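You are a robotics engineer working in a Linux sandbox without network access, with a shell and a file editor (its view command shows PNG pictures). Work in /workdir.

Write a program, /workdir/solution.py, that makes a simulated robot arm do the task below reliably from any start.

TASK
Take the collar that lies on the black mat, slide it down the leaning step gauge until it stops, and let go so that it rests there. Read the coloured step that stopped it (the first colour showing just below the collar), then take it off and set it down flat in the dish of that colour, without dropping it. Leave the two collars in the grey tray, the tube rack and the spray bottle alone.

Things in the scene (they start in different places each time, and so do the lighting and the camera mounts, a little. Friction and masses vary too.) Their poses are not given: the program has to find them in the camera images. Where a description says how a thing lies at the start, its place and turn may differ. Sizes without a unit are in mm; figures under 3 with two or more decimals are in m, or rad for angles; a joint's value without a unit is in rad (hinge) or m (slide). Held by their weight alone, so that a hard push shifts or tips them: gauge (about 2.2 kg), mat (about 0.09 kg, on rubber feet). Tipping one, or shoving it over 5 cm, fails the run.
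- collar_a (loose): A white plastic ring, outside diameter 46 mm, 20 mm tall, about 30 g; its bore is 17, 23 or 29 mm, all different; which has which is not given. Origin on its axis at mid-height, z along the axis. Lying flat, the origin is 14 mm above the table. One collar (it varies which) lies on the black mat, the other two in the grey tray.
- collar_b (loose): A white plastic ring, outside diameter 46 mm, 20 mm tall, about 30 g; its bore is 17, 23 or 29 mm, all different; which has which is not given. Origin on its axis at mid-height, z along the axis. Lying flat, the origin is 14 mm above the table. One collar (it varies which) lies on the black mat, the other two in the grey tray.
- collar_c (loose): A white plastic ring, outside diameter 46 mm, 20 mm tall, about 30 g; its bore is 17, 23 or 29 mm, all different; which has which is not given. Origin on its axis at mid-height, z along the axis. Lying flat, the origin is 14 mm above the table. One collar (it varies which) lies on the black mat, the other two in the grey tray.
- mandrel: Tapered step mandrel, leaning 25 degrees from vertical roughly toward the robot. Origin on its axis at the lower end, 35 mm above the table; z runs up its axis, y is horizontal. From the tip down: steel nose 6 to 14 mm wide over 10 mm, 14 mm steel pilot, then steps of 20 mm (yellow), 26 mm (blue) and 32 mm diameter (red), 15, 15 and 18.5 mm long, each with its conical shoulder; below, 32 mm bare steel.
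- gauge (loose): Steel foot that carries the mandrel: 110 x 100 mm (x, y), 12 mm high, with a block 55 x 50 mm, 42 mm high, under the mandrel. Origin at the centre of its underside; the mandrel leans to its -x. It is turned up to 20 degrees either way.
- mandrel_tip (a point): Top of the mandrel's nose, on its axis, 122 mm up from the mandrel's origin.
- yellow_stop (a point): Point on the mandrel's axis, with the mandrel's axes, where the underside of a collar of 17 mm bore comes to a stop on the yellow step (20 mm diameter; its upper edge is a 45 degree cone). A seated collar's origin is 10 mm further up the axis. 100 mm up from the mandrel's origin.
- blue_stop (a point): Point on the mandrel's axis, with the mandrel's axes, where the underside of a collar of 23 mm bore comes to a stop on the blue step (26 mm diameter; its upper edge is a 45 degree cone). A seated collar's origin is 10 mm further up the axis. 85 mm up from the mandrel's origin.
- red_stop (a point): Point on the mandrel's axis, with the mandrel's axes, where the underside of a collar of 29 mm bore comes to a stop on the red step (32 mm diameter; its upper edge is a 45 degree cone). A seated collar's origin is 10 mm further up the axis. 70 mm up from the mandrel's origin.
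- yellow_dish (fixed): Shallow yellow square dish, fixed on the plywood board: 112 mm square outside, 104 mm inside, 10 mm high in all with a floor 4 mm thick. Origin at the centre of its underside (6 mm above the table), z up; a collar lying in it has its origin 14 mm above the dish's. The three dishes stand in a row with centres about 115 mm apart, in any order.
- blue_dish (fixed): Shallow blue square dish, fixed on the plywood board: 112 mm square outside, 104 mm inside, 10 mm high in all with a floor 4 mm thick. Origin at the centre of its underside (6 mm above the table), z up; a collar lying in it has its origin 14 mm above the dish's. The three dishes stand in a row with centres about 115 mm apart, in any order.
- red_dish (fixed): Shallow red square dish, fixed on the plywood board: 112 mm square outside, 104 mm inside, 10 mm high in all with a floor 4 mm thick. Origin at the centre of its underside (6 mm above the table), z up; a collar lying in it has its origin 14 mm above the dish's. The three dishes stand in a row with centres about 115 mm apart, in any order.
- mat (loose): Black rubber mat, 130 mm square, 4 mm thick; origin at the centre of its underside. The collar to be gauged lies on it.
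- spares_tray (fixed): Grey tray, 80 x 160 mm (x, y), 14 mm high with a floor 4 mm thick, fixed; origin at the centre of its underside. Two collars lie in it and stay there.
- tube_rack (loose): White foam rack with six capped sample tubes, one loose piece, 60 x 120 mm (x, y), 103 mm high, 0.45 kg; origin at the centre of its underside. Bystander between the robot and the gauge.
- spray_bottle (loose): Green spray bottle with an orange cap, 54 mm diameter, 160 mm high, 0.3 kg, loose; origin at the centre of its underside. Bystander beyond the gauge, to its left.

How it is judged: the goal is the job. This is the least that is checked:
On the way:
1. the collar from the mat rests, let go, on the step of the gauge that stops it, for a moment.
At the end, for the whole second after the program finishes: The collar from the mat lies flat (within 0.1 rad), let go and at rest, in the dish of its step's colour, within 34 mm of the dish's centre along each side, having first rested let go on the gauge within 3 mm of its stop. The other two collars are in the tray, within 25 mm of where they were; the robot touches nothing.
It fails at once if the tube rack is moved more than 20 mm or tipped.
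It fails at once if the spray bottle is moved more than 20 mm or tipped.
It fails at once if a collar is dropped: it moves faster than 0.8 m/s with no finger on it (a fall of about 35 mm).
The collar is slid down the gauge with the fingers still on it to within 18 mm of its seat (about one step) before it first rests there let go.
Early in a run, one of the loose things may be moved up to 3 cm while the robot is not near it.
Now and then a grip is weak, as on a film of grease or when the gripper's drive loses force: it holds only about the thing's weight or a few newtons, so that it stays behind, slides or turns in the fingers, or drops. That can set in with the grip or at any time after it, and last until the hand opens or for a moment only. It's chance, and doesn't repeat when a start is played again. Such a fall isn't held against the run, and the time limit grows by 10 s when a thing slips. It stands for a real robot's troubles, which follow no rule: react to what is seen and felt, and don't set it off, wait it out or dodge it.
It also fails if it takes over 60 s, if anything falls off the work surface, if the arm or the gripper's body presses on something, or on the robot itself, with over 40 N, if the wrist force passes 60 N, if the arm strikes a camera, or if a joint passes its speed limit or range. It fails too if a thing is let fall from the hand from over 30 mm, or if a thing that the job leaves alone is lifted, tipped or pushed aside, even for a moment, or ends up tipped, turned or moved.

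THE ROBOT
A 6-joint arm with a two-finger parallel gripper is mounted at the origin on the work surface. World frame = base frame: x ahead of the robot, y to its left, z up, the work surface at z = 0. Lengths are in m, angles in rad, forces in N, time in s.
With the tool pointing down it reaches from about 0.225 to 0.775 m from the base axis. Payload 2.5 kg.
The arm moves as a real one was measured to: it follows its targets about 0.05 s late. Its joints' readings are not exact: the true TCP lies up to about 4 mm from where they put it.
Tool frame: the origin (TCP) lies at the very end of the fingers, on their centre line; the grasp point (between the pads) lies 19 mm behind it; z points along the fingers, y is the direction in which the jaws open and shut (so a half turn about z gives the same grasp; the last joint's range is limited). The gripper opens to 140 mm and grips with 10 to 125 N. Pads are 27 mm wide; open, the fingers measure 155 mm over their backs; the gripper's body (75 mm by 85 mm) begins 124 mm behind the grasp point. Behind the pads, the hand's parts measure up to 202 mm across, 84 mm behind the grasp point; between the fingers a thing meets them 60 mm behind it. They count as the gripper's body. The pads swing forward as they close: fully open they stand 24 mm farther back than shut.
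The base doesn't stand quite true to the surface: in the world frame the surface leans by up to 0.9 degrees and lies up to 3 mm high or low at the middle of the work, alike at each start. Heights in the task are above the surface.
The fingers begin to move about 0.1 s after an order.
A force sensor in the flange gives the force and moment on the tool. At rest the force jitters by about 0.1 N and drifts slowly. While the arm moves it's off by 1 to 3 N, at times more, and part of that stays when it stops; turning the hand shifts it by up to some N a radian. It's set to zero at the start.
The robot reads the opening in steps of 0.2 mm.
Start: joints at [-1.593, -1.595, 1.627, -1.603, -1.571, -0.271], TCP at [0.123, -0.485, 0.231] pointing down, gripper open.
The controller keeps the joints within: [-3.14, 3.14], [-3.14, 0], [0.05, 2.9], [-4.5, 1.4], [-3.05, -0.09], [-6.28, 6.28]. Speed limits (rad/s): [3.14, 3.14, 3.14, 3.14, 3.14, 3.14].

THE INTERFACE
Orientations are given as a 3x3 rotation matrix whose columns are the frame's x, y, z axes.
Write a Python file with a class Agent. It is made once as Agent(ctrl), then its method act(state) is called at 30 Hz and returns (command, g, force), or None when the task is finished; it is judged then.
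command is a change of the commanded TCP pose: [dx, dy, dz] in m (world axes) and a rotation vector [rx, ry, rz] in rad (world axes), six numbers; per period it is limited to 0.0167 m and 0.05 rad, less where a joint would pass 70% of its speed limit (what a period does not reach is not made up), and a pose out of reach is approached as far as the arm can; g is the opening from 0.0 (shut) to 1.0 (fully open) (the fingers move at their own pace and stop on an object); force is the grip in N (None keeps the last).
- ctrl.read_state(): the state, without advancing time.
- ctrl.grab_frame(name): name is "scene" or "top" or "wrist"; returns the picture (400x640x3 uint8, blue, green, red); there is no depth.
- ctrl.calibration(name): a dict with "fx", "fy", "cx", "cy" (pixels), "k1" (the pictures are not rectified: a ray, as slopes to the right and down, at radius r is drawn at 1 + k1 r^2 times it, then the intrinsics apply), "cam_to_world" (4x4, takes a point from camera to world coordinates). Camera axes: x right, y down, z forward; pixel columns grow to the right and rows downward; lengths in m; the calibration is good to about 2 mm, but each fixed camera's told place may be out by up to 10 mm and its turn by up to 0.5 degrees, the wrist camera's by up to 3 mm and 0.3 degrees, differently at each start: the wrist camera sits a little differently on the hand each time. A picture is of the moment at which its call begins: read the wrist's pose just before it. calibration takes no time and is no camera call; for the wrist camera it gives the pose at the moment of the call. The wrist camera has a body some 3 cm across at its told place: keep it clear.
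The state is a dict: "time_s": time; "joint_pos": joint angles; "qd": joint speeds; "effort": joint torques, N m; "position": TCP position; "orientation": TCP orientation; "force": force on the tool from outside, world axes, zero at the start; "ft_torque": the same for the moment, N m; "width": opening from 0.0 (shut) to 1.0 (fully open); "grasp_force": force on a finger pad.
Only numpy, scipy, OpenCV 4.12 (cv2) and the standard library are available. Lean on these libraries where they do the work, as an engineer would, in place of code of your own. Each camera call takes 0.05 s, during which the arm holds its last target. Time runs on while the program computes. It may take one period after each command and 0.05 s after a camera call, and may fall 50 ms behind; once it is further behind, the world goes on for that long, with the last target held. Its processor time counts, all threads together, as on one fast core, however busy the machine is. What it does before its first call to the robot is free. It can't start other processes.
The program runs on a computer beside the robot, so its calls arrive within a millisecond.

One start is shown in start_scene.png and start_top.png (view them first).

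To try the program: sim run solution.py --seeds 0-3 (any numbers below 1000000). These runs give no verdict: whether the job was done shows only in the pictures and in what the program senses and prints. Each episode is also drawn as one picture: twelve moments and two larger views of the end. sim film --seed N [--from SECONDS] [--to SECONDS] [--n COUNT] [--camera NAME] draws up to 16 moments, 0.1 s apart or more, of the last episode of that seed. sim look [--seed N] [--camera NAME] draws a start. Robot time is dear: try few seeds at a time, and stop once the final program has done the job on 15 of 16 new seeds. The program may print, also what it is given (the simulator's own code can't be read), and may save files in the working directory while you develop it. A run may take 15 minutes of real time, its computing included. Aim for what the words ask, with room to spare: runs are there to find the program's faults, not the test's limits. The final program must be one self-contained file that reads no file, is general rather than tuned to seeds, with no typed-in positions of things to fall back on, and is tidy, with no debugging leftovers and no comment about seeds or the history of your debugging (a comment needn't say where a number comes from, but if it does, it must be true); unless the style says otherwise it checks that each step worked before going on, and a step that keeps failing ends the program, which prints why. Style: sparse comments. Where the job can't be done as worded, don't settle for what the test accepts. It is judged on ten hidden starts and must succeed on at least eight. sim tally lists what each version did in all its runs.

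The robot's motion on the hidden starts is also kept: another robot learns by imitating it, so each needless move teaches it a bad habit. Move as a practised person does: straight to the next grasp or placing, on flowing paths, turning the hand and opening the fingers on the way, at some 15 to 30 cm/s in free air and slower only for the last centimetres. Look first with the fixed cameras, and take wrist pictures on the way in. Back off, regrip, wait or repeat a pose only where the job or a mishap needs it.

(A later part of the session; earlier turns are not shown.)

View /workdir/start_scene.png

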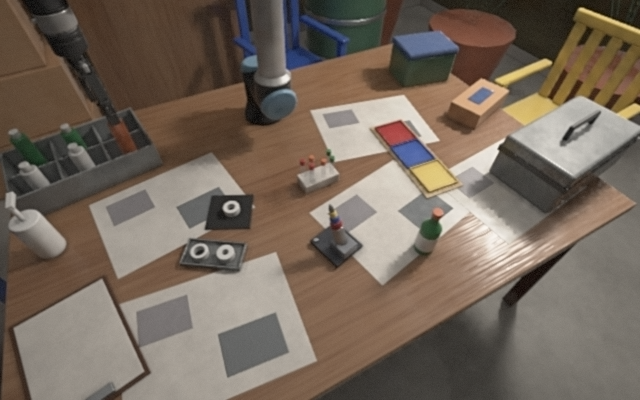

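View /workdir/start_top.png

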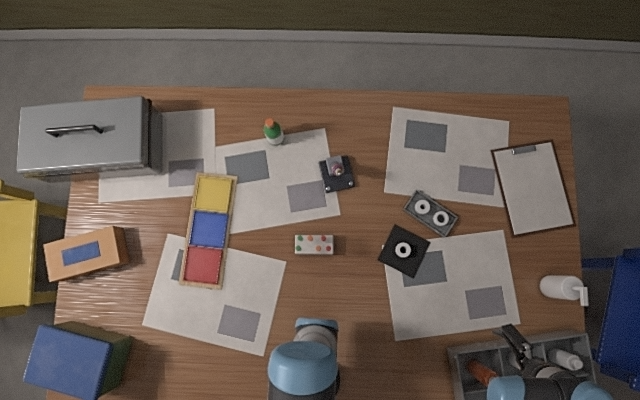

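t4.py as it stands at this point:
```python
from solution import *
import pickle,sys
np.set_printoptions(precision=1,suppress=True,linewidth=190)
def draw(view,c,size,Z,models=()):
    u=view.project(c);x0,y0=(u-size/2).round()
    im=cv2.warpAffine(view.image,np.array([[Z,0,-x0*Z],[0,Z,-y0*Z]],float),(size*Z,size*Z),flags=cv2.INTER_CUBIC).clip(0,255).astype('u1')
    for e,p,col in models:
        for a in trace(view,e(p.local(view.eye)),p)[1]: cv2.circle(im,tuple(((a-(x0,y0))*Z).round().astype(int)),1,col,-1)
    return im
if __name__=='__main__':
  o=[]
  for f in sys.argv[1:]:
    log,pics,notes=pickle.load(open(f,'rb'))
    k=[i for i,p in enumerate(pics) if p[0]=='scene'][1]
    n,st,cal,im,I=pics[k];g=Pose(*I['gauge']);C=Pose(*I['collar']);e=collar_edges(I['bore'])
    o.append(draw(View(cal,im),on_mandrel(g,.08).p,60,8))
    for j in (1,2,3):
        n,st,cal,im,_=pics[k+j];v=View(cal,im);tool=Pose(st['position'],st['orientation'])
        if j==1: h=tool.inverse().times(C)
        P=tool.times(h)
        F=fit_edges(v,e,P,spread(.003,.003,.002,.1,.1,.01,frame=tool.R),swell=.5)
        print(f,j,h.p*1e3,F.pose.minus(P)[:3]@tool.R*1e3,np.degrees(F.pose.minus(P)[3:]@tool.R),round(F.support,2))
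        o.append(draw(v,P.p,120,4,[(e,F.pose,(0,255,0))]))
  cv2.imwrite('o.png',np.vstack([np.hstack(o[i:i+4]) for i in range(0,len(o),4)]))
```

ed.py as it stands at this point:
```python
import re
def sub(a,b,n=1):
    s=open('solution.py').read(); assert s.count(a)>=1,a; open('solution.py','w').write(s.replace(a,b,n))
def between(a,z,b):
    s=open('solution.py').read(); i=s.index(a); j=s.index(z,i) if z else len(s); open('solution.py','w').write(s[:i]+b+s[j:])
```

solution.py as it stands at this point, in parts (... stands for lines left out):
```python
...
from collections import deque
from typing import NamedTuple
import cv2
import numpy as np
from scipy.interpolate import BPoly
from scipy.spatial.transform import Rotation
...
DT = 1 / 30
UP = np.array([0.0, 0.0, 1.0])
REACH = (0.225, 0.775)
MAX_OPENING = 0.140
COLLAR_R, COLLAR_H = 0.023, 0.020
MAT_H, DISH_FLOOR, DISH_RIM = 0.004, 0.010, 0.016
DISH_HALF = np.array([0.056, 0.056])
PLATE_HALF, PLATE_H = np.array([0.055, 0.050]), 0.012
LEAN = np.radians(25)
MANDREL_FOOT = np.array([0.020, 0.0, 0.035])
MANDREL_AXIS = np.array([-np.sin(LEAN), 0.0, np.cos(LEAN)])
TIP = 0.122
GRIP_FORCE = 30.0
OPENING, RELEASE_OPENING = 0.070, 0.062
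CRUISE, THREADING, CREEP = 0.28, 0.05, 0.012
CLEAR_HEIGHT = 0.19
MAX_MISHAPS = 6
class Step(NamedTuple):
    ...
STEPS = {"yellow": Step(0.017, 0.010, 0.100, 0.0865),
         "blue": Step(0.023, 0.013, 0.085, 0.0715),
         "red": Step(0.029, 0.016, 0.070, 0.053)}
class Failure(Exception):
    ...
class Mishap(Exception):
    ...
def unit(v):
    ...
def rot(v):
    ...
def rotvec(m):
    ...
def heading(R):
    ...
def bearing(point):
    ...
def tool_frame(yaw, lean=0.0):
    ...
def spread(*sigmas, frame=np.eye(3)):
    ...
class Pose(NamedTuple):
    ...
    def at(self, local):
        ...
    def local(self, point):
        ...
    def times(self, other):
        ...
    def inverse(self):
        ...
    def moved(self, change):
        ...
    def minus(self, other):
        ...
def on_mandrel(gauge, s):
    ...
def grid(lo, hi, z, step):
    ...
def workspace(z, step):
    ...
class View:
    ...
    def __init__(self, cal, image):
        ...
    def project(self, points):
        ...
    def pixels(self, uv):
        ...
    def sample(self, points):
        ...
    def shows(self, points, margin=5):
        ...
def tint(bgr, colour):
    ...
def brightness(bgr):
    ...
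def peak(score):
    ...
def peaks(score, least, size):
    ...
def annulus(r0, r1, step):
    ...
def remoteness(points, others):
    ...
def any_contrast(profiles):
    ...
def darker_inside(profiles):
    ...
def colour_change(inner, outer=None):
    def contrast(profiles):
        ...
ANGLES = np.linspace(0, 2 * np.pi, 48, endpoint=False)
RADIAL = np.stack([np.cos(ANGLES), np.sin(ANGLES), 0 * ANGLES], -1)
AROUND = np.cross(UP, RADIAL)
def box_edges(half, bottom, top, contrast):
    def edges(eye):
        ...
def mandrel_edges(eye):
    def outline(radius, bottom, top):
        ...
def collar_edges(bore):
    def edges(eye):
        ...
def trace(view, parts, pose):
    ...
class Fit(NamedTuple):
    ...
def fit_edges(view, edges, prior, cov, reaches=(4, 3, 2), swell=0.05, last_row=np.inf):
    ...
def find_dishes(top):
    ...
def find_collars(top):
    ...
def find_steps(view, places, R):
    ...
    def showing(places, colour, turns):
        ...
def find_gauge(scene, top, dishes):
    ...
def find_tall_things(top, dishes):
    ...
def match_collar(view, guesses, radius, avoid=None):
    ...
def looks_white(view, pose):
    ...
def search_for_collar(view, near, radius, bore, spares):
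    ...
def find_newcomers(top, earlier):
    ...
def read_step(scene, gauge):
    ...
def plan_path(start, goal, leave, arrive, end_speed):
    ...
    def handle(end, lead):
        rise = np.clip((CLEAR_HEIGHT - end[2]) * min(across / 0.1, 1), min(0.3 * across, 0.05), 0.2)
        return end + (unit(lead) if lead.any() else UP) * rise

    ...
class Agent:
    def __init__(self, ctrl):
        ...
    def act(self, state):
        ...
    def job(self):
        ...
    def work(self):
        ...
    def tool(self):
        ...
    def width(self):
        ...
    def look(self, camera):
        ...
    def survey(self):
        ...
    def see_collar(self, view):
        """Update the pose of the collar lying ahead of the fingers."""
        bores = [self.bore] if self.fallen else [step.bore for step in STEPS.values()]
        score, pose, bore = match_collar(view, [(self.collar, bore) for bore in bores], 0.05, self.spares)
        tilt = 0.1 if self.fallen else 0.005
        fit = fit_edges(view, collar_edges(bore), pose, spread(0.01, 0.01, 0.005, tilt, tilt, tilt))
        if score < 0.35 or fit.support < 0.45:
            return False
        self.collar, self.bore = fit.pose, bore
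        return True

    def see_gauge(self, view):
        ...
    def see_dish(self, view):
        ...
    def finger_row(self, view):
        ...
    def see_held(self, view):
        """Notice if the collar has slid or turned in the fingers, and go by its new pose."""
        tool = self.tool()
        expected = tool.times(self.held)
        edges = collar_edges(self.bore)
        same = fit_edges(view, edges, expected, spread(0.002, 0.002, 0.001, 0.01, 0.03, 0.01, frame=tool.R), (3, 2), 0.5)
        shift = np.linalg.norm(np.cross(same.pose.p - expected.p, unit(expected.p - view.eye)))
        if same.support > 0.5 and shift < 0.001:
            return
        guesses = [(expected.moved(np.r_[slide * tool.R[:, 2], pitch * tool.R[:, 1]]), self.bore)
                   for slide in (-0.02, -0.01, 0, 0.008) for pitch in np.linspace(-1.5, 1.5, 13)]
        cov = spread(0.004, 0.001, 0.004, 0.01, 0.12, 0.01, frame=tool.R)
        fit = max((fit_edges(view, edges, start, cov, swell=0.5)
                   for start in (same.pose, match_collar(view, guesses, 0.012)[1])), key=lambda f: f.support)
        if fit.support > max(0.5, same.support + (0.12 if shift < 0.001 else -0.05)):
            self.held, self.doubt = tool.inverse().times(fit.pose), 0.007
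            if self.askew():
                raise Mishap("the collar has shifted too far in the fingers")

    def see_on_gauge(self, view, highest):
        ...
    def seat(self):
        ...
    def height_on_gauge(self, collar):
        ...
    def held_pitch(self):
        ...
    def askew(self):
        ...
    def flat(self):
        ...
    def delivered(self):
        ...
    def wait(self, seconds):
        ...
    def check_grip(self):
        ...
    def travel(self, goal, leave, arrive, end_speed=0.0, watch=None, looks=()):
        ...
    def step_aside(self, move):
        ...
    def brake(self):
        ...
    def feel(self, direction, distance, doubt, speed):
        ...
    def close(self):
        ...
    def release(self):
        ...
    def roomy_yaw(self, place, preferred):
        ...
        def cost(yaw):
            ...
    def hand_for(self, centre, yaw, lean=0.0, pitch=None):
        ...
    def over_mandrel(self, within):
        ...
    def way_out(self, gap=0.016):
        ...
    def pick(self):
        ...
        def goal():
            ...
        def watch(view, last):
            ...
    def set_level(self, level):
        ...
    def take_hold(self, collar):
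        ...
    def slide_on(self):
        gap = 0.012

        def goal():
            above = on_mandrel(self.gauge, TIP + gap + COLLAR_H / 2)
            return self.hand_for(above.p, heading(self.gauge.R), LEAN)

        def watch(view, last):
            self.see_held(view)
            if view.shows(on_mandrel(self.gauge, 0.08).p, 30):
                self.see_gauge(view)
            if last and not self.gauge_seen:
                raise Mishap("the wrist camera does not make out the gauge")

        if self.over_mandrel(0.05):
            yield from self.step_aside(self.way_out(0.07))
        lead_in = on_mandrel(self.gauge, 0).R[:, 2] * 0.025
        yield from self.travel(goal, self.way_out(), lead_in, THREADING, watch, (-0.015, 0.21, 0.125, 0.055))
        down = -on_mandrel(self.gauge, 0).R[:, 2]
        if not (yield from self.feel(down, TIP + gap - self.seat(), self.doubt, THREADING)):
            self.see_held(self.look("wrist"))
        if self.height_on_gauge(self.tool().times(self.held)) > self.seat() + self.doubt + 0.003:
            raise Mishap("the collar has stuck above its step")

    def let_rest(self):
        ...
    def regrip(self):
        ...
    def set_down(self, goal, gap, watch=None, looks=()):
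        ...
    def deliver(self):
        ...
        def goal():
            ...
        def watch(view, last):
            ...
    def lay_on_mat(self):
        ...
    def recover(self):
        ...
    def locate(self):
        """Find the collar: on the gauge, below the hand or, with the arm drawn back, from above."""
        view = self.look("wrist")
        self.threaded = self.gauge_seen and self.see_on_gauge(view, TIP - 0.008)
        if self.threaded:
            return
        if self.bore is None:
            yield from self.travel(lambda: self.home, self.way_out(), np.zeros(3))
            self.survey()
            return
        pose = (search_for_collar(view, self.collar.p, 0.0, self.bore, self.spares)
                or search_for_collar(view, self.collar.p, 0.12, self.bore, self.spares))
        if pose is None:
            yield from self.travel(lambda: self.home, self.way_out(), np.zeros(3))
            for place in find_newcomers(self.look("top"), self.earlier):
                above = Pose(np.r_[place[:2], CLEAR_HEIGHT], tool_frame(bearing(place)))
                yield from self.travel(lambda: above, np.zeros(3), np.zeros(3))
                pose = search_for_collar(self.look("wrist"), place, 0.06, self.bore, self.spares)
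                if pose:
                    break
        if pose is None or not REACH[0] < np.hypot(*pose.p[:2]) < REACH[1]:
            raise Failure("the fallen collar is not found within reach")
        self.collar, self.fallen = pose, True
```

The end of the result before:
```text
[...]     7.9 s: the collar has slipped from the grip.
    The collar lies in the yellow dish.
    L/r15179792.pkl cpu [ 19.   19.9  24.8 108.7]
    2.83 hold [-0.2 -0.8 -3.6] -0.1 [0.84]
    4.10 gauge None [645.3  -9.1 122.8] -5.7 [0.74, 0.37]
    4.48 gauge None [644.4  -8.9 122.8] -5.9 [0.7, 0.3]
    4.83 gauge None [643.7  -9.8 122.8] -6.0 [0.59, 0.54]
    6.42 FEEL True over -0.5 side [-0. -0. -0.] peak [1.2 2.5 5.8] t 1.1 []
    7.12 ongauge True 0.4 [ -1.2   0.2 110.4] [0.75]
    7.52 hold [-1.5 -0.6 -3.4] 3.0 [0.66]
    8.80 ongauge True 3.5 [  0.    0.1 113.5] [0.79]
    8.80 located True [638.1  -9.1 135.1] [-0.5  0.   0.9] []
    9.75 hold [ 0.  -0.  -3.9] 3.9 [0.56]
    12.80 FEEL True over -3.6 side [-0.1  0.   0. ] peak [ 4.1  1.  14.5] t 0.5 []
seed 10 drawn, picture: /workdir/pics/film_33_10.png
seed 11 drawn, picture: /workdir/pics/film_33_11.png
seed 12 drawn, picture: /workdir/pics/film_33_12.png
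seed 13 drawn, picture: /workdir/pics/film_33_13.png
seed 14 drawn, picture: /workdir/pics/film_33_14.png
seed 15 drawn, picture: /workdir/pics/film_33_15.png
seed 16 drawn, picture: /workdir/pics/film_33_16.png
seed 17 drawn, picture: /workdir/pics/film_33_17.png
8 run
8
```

```bash
cd /workdir; grep -A22 "^seed 15: ran" out.txt; cat > t7.py <<'E'
from t4 import *
o=[]
for f,idx in [('L/r15135093.pkl',[4,5,6,7,8,9,10,11]),('L/r15161230.pkl',[0,1,2,3,6,7,8,9])]:
    log,pics,notes=pickle.load(open(f,'rb'))
    W=[p for p in pics if p[0]=='wrist']
    for i in idx:
        n,st,cal,im,I=W[i];J=W[min(i+1,len(W)-1)][4];v=View(cal,im);tool=Pose(st['position'],st['orientation'])
        P=tool.times(Pose(*J['held'])) if J['held'] else Pose(*J['collar'])
        M=[(collar_edges(J['bore']),P,(0,255,0))]
        if i in(5,6,7): M.append((mandrel_edges,on_mandrel(Pose(*J['gauge']),0),(255,255,0)))
        x=draw(v,P.p+tool.R[:,0]*.012,130,4,M);cv2.putText(x,'%.2f'%st['time_s'],(5,20),0,.7,(0,255,0),2);o.append(x)
cv2.imwrite('o.png',np.vstack([np.hstack(o[i:i+4]) for i in range(0,len(o),4)]))
E
python3 t7.py
```

View /workdir/o.png

```text
seed 15: ran (13.98 s)
  peaks (forces smoothed over 0.04 s; joint_speed as a share of its limit): {'wrist_N': 9.22, 'joint_speed': 0.31}
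  printed:
    The step showing below the collar is red.
    The collar lies in the red dish.
    L/r15161230.pkl cpu [ 22.2  22.8  32.3 116.6]
    1.63 collar True [ 491.  -247.4   11.9] 0.029 [0.47]
    1.98 collar False [ 491.  -247.4   11.9] 0.029 [0.43]
    2.33 collar True [ 487.  -249.4    9.1] 0.029 [0.86]
    3.00 hold [-1.2 -3.5 -2.8] -0.1 [0.66]
    3.28 held [-1.2 -3.5 -2.8] -0.1 [0.76]
    4.43 held [-1.2 -3.5 -2.8] -0.1 [0.59]
    4.43 gauge None [639.5 146.8 120.7] -18.0 [0.32, 0.28]
    4.85 held [-1.2 -3.5 -2.8] -0.1 [0.58]
    4.85 gauge None [638.8 144.8 120.7] -18.9 [0.4, 0.43]
    5.17 held [-1.2 -3.5 -2.8] -0.1 [0.72]
    5.17 gauge None [638.2 142.3 120.7] -18.6 [0.52, 0.49]
    7.62 FEEL True over -0.0 side [-0.   0.7  0. ] peak [1.3 7.6 8. ] t 2.0 []
    8.32 ongauge True 1.3 [-1.6 -1.8 81.3] [0.65]
    8.72 hold [-2.5 -2.9 -4. ] 2.3 [0.54]
    9.93 held [-2.5 -2.9 -4. ] 2.3 [0.76]
    9.93 dish [632.2 311.6  -4.9] [0.89]
    10.32 held [-2.5 -2.9 -4. ] 2.3 [0.83]
```

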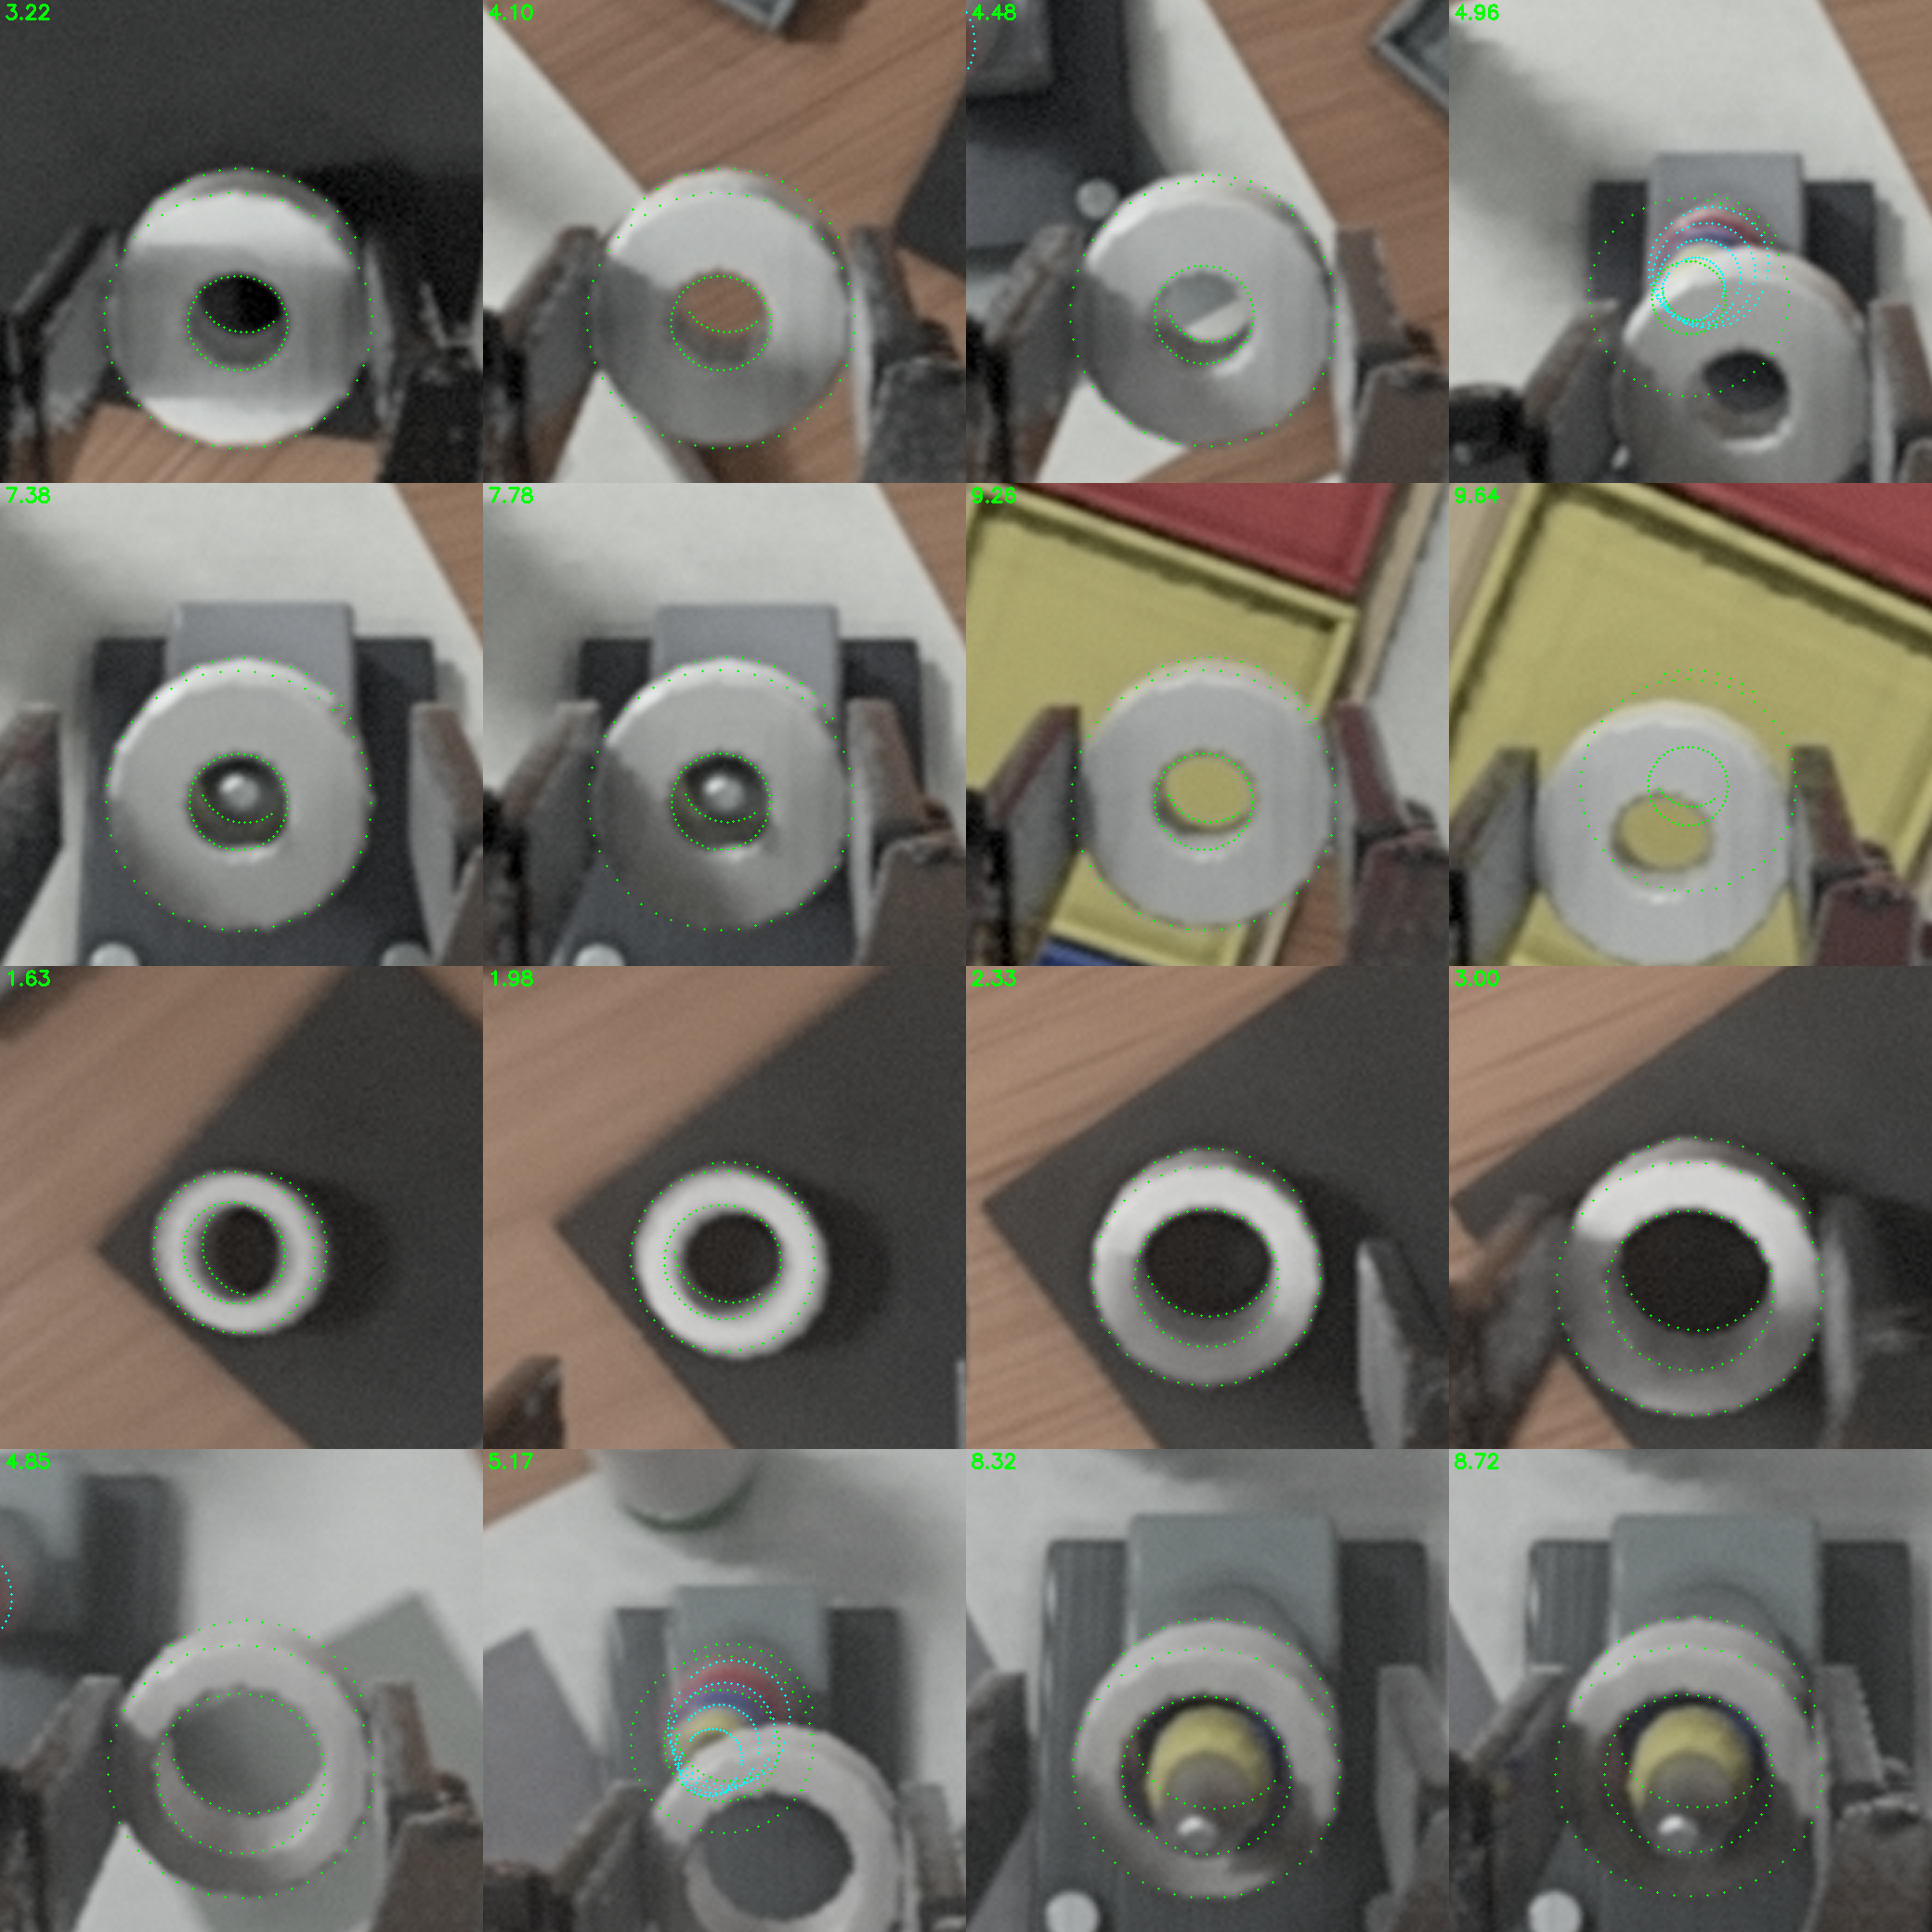

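```bash
cd /workdir; cat > e4.py <<'E'
from ed import *
sub("same.support > 0.5 and shift < 0.001","same.support > 0.4 and shift < 0.001")
sub("(0.12 if shift < 0.001 else -0.05)","(0.22 if shift < 0.001 else -0.05)")
sub("R[:, 2] * 0.025\n","R[:, 2] * 0.045\n")
sub("(-0.015, 0.21, 0.125, 0.055)","(-0.015, 0.22, 0.125, 0.047)")
sub("min(0.3 * across, 0.05)","min(0.3 * across, 0.04)")
sub("if score < 0.35 or fit.support < 0.45:","if score < 0.35 or fit.support < 0.35:")
sub("self.gauge_seen and self.see_on_gauge(view, TIP - 0.008)","self.gauge_seen and any(self.see_on_gauge(view, s) for s in (self.seat(), TIP - 0.008))")
E
python3 e4.py
cat > inj.py <<'E'
PHASE, FRAC = %s
A2 = Agent
class Agent(A2):
    t_inj = None
    def act(s, st):
        if s.t_inj is None and s.held:
            p = st['position']
            if PHASE == 0 and s.colour is None:
                a, b = s.mat, on_mandrel(s.gauge, TIP).p
            elif PHASE == 1 and s.colour:
                a, b = on_mandrel(s.gauge, TIP).p, s.dishes[s.colour].p
            else: a = None
            if a is not None and (p-a)[:2] @ (b-a)[:2] / np.sum((b-a)[:2]**2) > FRAC:
                s.t_inj = st['time_s']; print('INJECT', s.t_inj, p*1e3)
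        t = -1 if s.t_inj is None else st['time_s'] - s.t_inj
        if 0.2 < t < 0.8: st = dict(st, width=0.0)
        r = super().act(st)
        if r and 0 <= t < 0.8: r = (r[0], 0.42, r[2])
        return r
E
t(){ sed "s/%s/$2/" inj.py > i.py; python3 mk.py i.py; cp dev.py inject_$1.py; sim run inject_$1.py --seeds $1-$1 | grep -vE "^ *[0-9.]+ (held|dish|gauge) "; }
t 20 "0,0.4"; t 21 "1,0.4"
```

```text
seed 20: ran (19.92 s, 1.25 s of it while the program computed)
  peaks (forces smoothed over 0.04 s; joint_speed as a share of its limit): {'wrist_N': 11.19, 'joint_speed': 0.35}
  printed:
    INJECT 3.8667 [ 439.5 -132.6  183. ]
    4.0 s: the collar has slipped from the grip.
    The step showing below the collar is red.
    The collar lies in the red dish.
    L/r15269604.pkl cpu [  22.    28.2   88.8 1159.6]
    1.30 collar True [ 365.3 -242.9   11.8] 0.029 [0.9]
    1.65 collar True [ 365.1 -242.7   10.7] 0.029 [0.82]
    2.00 collar True [ 365.1 -242.8   11.2] 0.029 [0.88]
    2.67 hold [-0.1 -0.3 -3.8] -0.1 [0.84]
    4.95 ongauge False 142.6 [-65.3 -80.  222.6] [0.35]
    4.95 ongauge False 142.6 [-65.3 -80.  222.6] [0.36]
    4.95 located False [ 566.8 -106.1   10.3] [ 0. -0.  1.] [0.44, 0.72, 0.42, 0.39, 0.48, 0.42, 0.76, 0.44]
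    6.62 collar True [ 567.  -106.     8.1] 0.029 [0.85]
    7.20 collar True [ 567.  -105.9    5.8] 0.029 [0.87]
    7.58 collar True [ 566.3 -106.3    4.1] 0.029 [0.91]
    8.60 FEEL False over 4.1 side [0. 0. 0.] peak [1.  0.8 1.1] t 0.6 []
    8.83 hold [-0.5 -0.7 -2. ] -1.9 [0.86]
    13.22 FEEL True over 3.0 side [-0.2 -0.  -0. ] peak [3.  1.5 7.8] t 2.3 []
    13.92 ongauge True 0.0 [-1.2 -0.5 80. ] [0.7]
    14.32 hold [-1.4 -0.7 -4.1] 0.6 [0.58]
    17.73 FEEL True over 0.3 side [-0.  0.  0.] peak [ 2.6  1.2 15.4] t 1.0 []
    18.57 collar True [368.2 229.   18.2] 0.029 [0.85]
seed 20 drawn, picture: /workdir/pics/film_34_20.png
1 run
seed 21: ran (19.4 s, 1.43 s of it while the program computed)
  peaks (forces smoothed over 0.04 s; joint_speed as a share of its limit): {'wrist_N': 5.26, 'joint_speed': 0.31}
  printed:
    The step showing below the collar is yellow.
    INJECT 8.7667 [681.5  51.1 176.4]
    8.9 s: the collar has slipped from the grip.
    The collar lies in the yellow dish.
    L/r15295504.pkl cpu [  22.2   26.7   96.4 1312.9]
    1.53 collar True [ 493.3 -338.1   12.8] 0.017 [0.86]
    1.92 collar True [ 493.8 -337.    12.3] 0.017 [0.85]
    2.27 collar True [ 493.9 -336.3   12. ] 0.017 [0.88]
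    2.93 hold [-0.1 -0.1 -4.1] -0.0 [0.82]
    6.78 FEEL True over -0.4 side [0. 0. 0.] peak [1.8 1.4 6.7] t 1.2 []
    7.48 ongauge True 0.3 [ -1.2  -0.2 110.3] [0.74]
    7.88 hold [-1.4  0.2 -3.9] 3.3 [0.67]
    9.80 ongauge False 55.5 [-37.1 160.6 165.5] [0.29]
    9.80 ongauge False 55.5 [-37.1 160.6 165.5] [0.29]
    9.80 located False [681.7  31.6  12. ] [ 0. -0.  1.] [0.73, 0.48, 0.75, 0.45, 0.31, 0.28, 0.48, 0.48]
    11.52 collar True [681.4  30.6   8.5] 0.017 [0.7]
    12.07 collar True [680.2  30.9   4.7] 0.017 [0.77]
    12.48 collar True [679.7  31.9   3.4] 0.017 [0.7]
    13.50 FEEL False over 4.0 side [-0. -0.  0.] peak [0.8 1.  1. ] t 0.6 []
    13.73 hold [-0.5 -0.2 -2.7] -1.6 [0.75]
    17.22 FEEL True over 6.4 side [-0.  0. -0.] peak [2.2 1.  6.1] t 1.5 []
    18.05 collar True [687.5 190.   15.9] 0.017 [0.8]
seed 21 drawn, picture: /workdir/pics/film_35_21.png
1 run
```

View /workdir/pics/film_35_21.png

```bash
cd /workdir; cat > tt.sh <<'E'
t(){ sed "s/%s/$2/" inj.py > i$1.py; python3 mk.py i$1.py; cp dev.py inject_$1.py; (sim run inject_$1.py --seeds $1-$1 | grep -vE "^ *[0-9.]+ (held|dish|gauge) ") ; }
E
. ./tt.sh; t 22 "0,0.7"; t 23 "0,0.93"; t 24 "1,0.15"; t 25 "1,0.75"; t 26 "0,0.15"
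```

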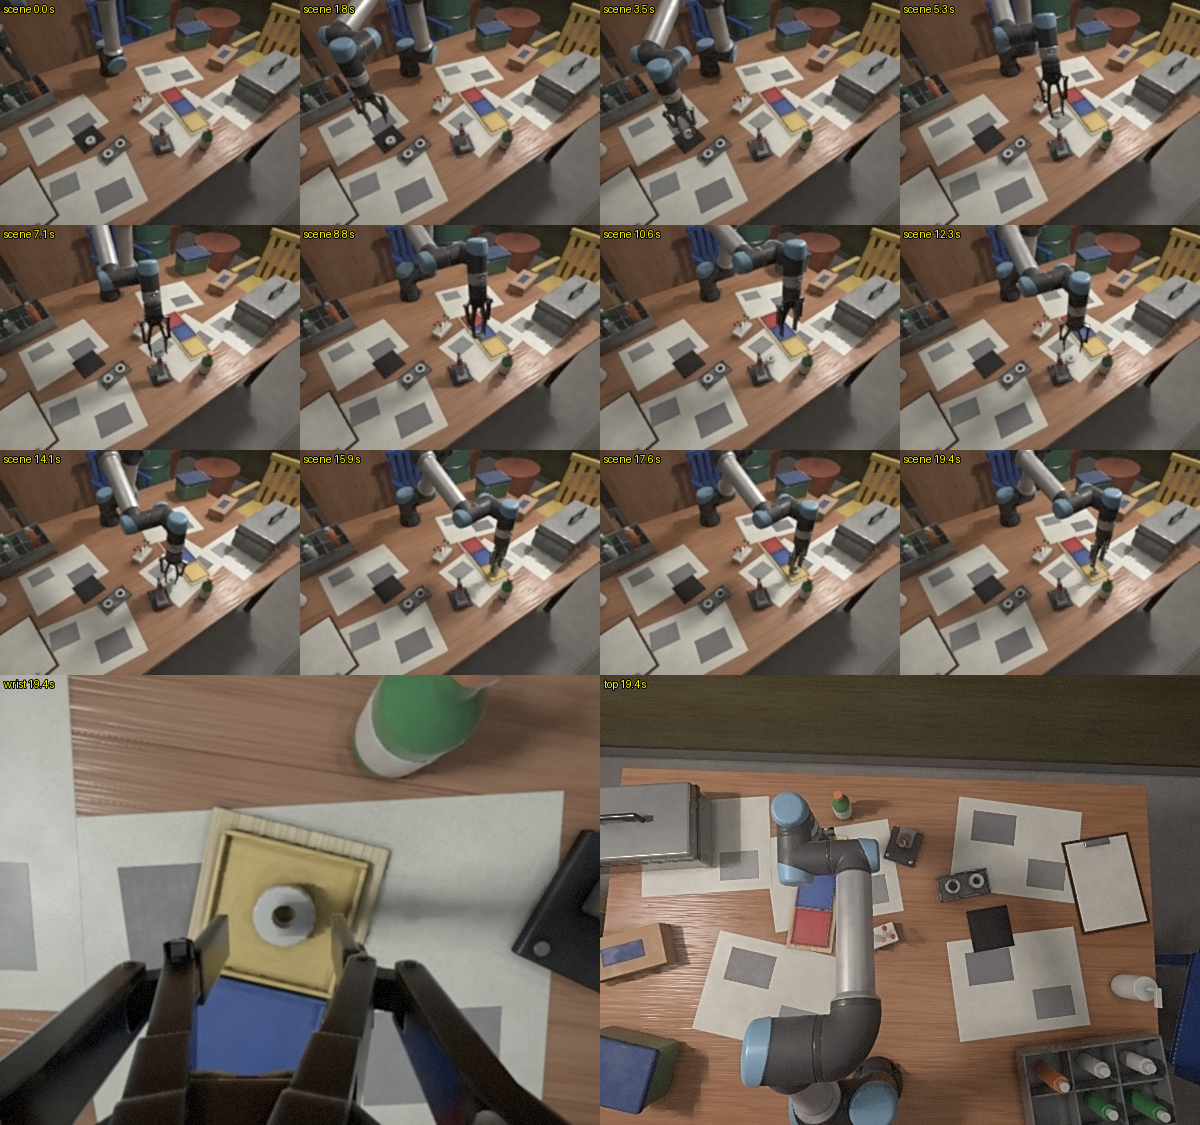

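```text
seed 22: ran (19.38 s)
  peaks (forces smoothed over 0.04 s; joint_speed as a share of its limit): {'wrist_N': 31.02, 'joint_speed': 0.31}
  printed:
    INJECT 4.4833 [586.  -83.9 207.7]
    4.7 s: the collar has slipped from the grip.
    8.2 s: the hand has met something.
    The step's colour is unclear; the collar rests at the height of the yellow step.
    The collar lies in the yellow dish.
    L/r15328576.pkl cpu [27.4 40.9 73.8 94.4]
    1.17 collar True [ 387.7 -341.4   11.4] 0.017 [0.9]
    1.55 collar True [ 387.9 -340.6    9.6] 0.017 [0.88]
    1.90 collar True [ 387.4 -340.1    8.6] 0.017 [0.94]
    2.60 hold [-0.1  0.1 -2.5] -0.0 [0.76]
    5.57 ongauge False 103.9 [-24.7 -26.8 213.9] [0.47]
    5.57 ongauge False 103.9 [-24.7 -26.8 213.9] [0.47]
    5.57 located False [618.1 -19.6   8.2] [0. 0. 1.] [0.8, 0.47]
    5.82 collar True [618.3 -18.8   3.7] 0.017 [0.87]
    6.27 collar True [615.8 -18.1  -0.4] 0.017 [0.91]
    6.58 collar True [614.6 -18.1  -1.4] 0.017 [0.84]
    7.63 FEEL False over 4.1 side [0. 0. 0.] peak [1.1 0.6 1. ] t 0.6 []
    7.87 hold [-2.  -0.6 -1.5] -2.0 [0.75]
    12.57 FEEL True over 5.0 side [-0.5 -0.1 -0. ] peak [3.2 1.4 6.7] t 1.9 []
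    13.27 ongauge True 0.1 [ -1.4  -0.3 110.1] [0.83]
    13.72 hold [-3.2  0.2 -5.1] -0.5 [0.72]
    17.20 FEEL True over -0.1 side [-0. -0. -0.] peak [1.2 1.1 7.4] t 1.0 []
    18.03 collar True [469.7 314.5  14.1] 0.017 [0.88]
seed 22 drawn, picture: /workdir/pics/film_36_22.png
1 run
seed 23: stopped at 18.47 s: the force at the wrist passed 60 N (18.47 s, 2.6 s of it while the program computed)
  peaks (forces smoothed over 0.04 s; joint_speed as a share of its limit): {'wrist_N': 62.11, 'joint_speed': 0.38}
  printed:
    INJECT 4.9333 [639.1 -40.8 210.3]
    5.1 s: the collar has slipped from the grip.
    9.1 s: the grip did not take.
    15.7 s: the hand has met something.
    18.4 s: the hand has met something.
seed 23 drawn, picture: /workdir/pics/film_37_23.png
1 run
seed 24: ran (18.07 s)
  peaks (forces smoothed over 0.04 s; joint_speed as a share of its limit): {'wrist_N': 7.3, 'joint_speed': 0.31}
  printed:
    The step showing below the collar is red.
    INJECT 9.1333 [614.9 -24.7 174.2]
    9.3 s: the collar has slipped from the grip.
    The collar lies in the red dish.
    L/r15377362.pkl cpu [22.5 29.6 97.2 99.8]
    1.17 collar True [ 371.1 -318.1   11.2] 0.029 [0.74]
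    1.55 collar True [ 370.9 -316.3    9.2] 0.029 [0.86]
    1.90 collar True [ 370.5 -315.8    9.2] 0.029 [0.9]
    2.57 hold [-0.2 -2.8 -3. ] -0.1 [0.76]
    7.05 FEEL True over 0.3 side [-0.1  0.  -0. ] peak [1.7 1.5 9. ] t 1.8 []
    7.75 ongauge True 0.5 [-1.7 -0.2 80.5] [0.74]
    8.15 hold [-1.9 -2.6 -3.7] 3.0 [0.64]
    10.17 ongauge False 107.6 [-50.7 135.4 187.6] [0.4]
    10.17 ongauge False 107.6 [-50.7 135.4 187.6] [0.4]
    10.17 located False [600.8  59.4   8.5] [-0. -0.  1.] [0.82, 0.53]
    10.22 collar True [600.8  59.7   4.6] 0.029 [0.93]
    10.73 collar True [599.8  59.6   3.1] 0.029 [0.83]
    11.05 collar True [598.7  59.5   3.5] 0.029 [0.8]
    12.10 FEEL False over 4.0 side [ 0.  0. -0.] peak [1.8 0.8 1.6] t 0.6 []
    12.33 hold [-0.3 -2.8 -2.8] -1.4 [0.64]
    15.88 FEEL True over 1.4 side [-0.1  0.  -0. ] peak [1.5 1.6 9. ] t 1.1 []
    16.72 collar True [468.1 372.   16.2] 0.029 [0.85]
seed 24 drawn, picture: /workdir/pics/film_38_24.png
1 run
seed 25: ran (12.22 s, 0.07 s of it while the program computed)
  peaks (forces smoothed over 0.04 s; joint_speed as a share of its limit): {'wrist_N': 6.81, 'joint_speed': 0.23}
  printed:
    The step showing below the collar is red.
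    INJECT 9.7667 [593.4 155.8 149.1]
    9.9 s: the collar has slipped from the grip.
    The collar lies in the red dish.
    L/r15396666.pkl cpu [ 26.6  32.   98.5 108.4]
    1.17 collar True [ 349.7 -292.5   11.2] 0.029 [0.77]
    1.52 collar True [ 348.7 -291.9    9.5] 0.029 [0.79]
    1.87 collar True [ 347.9 -291.7    9.8] 0.029 [0.84]
    2.53 hold [-0.1 -2.5 -3.3] -0.0 [0.77]
    6.92 FEEL True over 1.8 side [-0.1 -0.  -0. ] peak [3.  1.5 6.9] t 1.9 []
    7.62 ongauge True -0.4 [-2.2  0.1 79.6] [0.63]
    8.02 hold [-2.3 -2.1 -4.5] 3.3 [0.57]
    10.80 ongauge False 73.5 [-105.4  337.4  153.5] [0.0]
    10.80 ongauge False 73.5 [-105.4  337.4  153.5] [0.0]
    10.80 located False [596.5 246.6  14.2] [ 0. -0.  1.] [0.87, 0.45]
seed 25 drawn, picture: /workdir/pics/film_39_25.png
1 run
seed 26: ran (20.01 s, 1.32 s of it while the program computed)
  peaks (forces smoothed over 0.04 s; joint_speed as a share of its limit): {'wrist_N': 7.51, 'joint_speed': 0.53}
  printed:
    INJECT 3.6 [ 394.4 -215.3  136.5]
    3.7 s: the collar has slipped from the grip.
    The step showing below the collar is red.
    The collar lies in the red dish.
    L/r15425332.pkl cpu [  22.3   25.    91.6 1211.8]
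    1.30 collar True [ 383.  -256.4   12.4] 0.029 [0.52]
    1.68 collar True [ 381.7 -259.6   11. ] 0.029 [0.41]
    2.03 collar True [ 379.8 -260.4    9.2] 0.029 [0.9]
    2.73 hold [-1.  -1.1 -2.7] -0.0 [0.8]
    4.63 located False [ 514.8 -122.6    8.7] [0. 0. 1.] [0.48, 0.53, 0.82, 0.52, 0.82, 0.39, 0.38, 0.58]
    6.44 collar True [ 518.  -121.2    7.4] 0.029 [0.56]
    6.89 collar True [ 516.8 -120.     3.7] 0.029 [0.82]
    7.24 collar True [ 515.7 -119.1    1.7] 0.029 [0.9]
    8.29 FEEL False over 4.4 side [0. 0. 0.] peak [0.8 1.  1.3] t 0.6 []
    8.53 hold [-1.1 -1.3 -3.2] -3.0 [0.77]
    13.01 FEEL True over 1.7 side [-0.3  0.1 -0. ] peak [3.5 2.3 6.8] t 2.3 []
    13.71 ongauge True 0.2 [-2.1 -0.4 80.2] [0.61]
    14.11 hold [-2.8 -1.  -4.4] 0.2 [0.62]
    17.82 FEEL True over -1.8 side [-0.1  0.   0. ] peak [1.9 0.9 9.4] t 0.8 []
    18.66 collar True [354.8 416.8  19.4] 0.029 [0.94]
seed 26 drawn, picture: /workdir/pics/film_40_26.png
1 run
```

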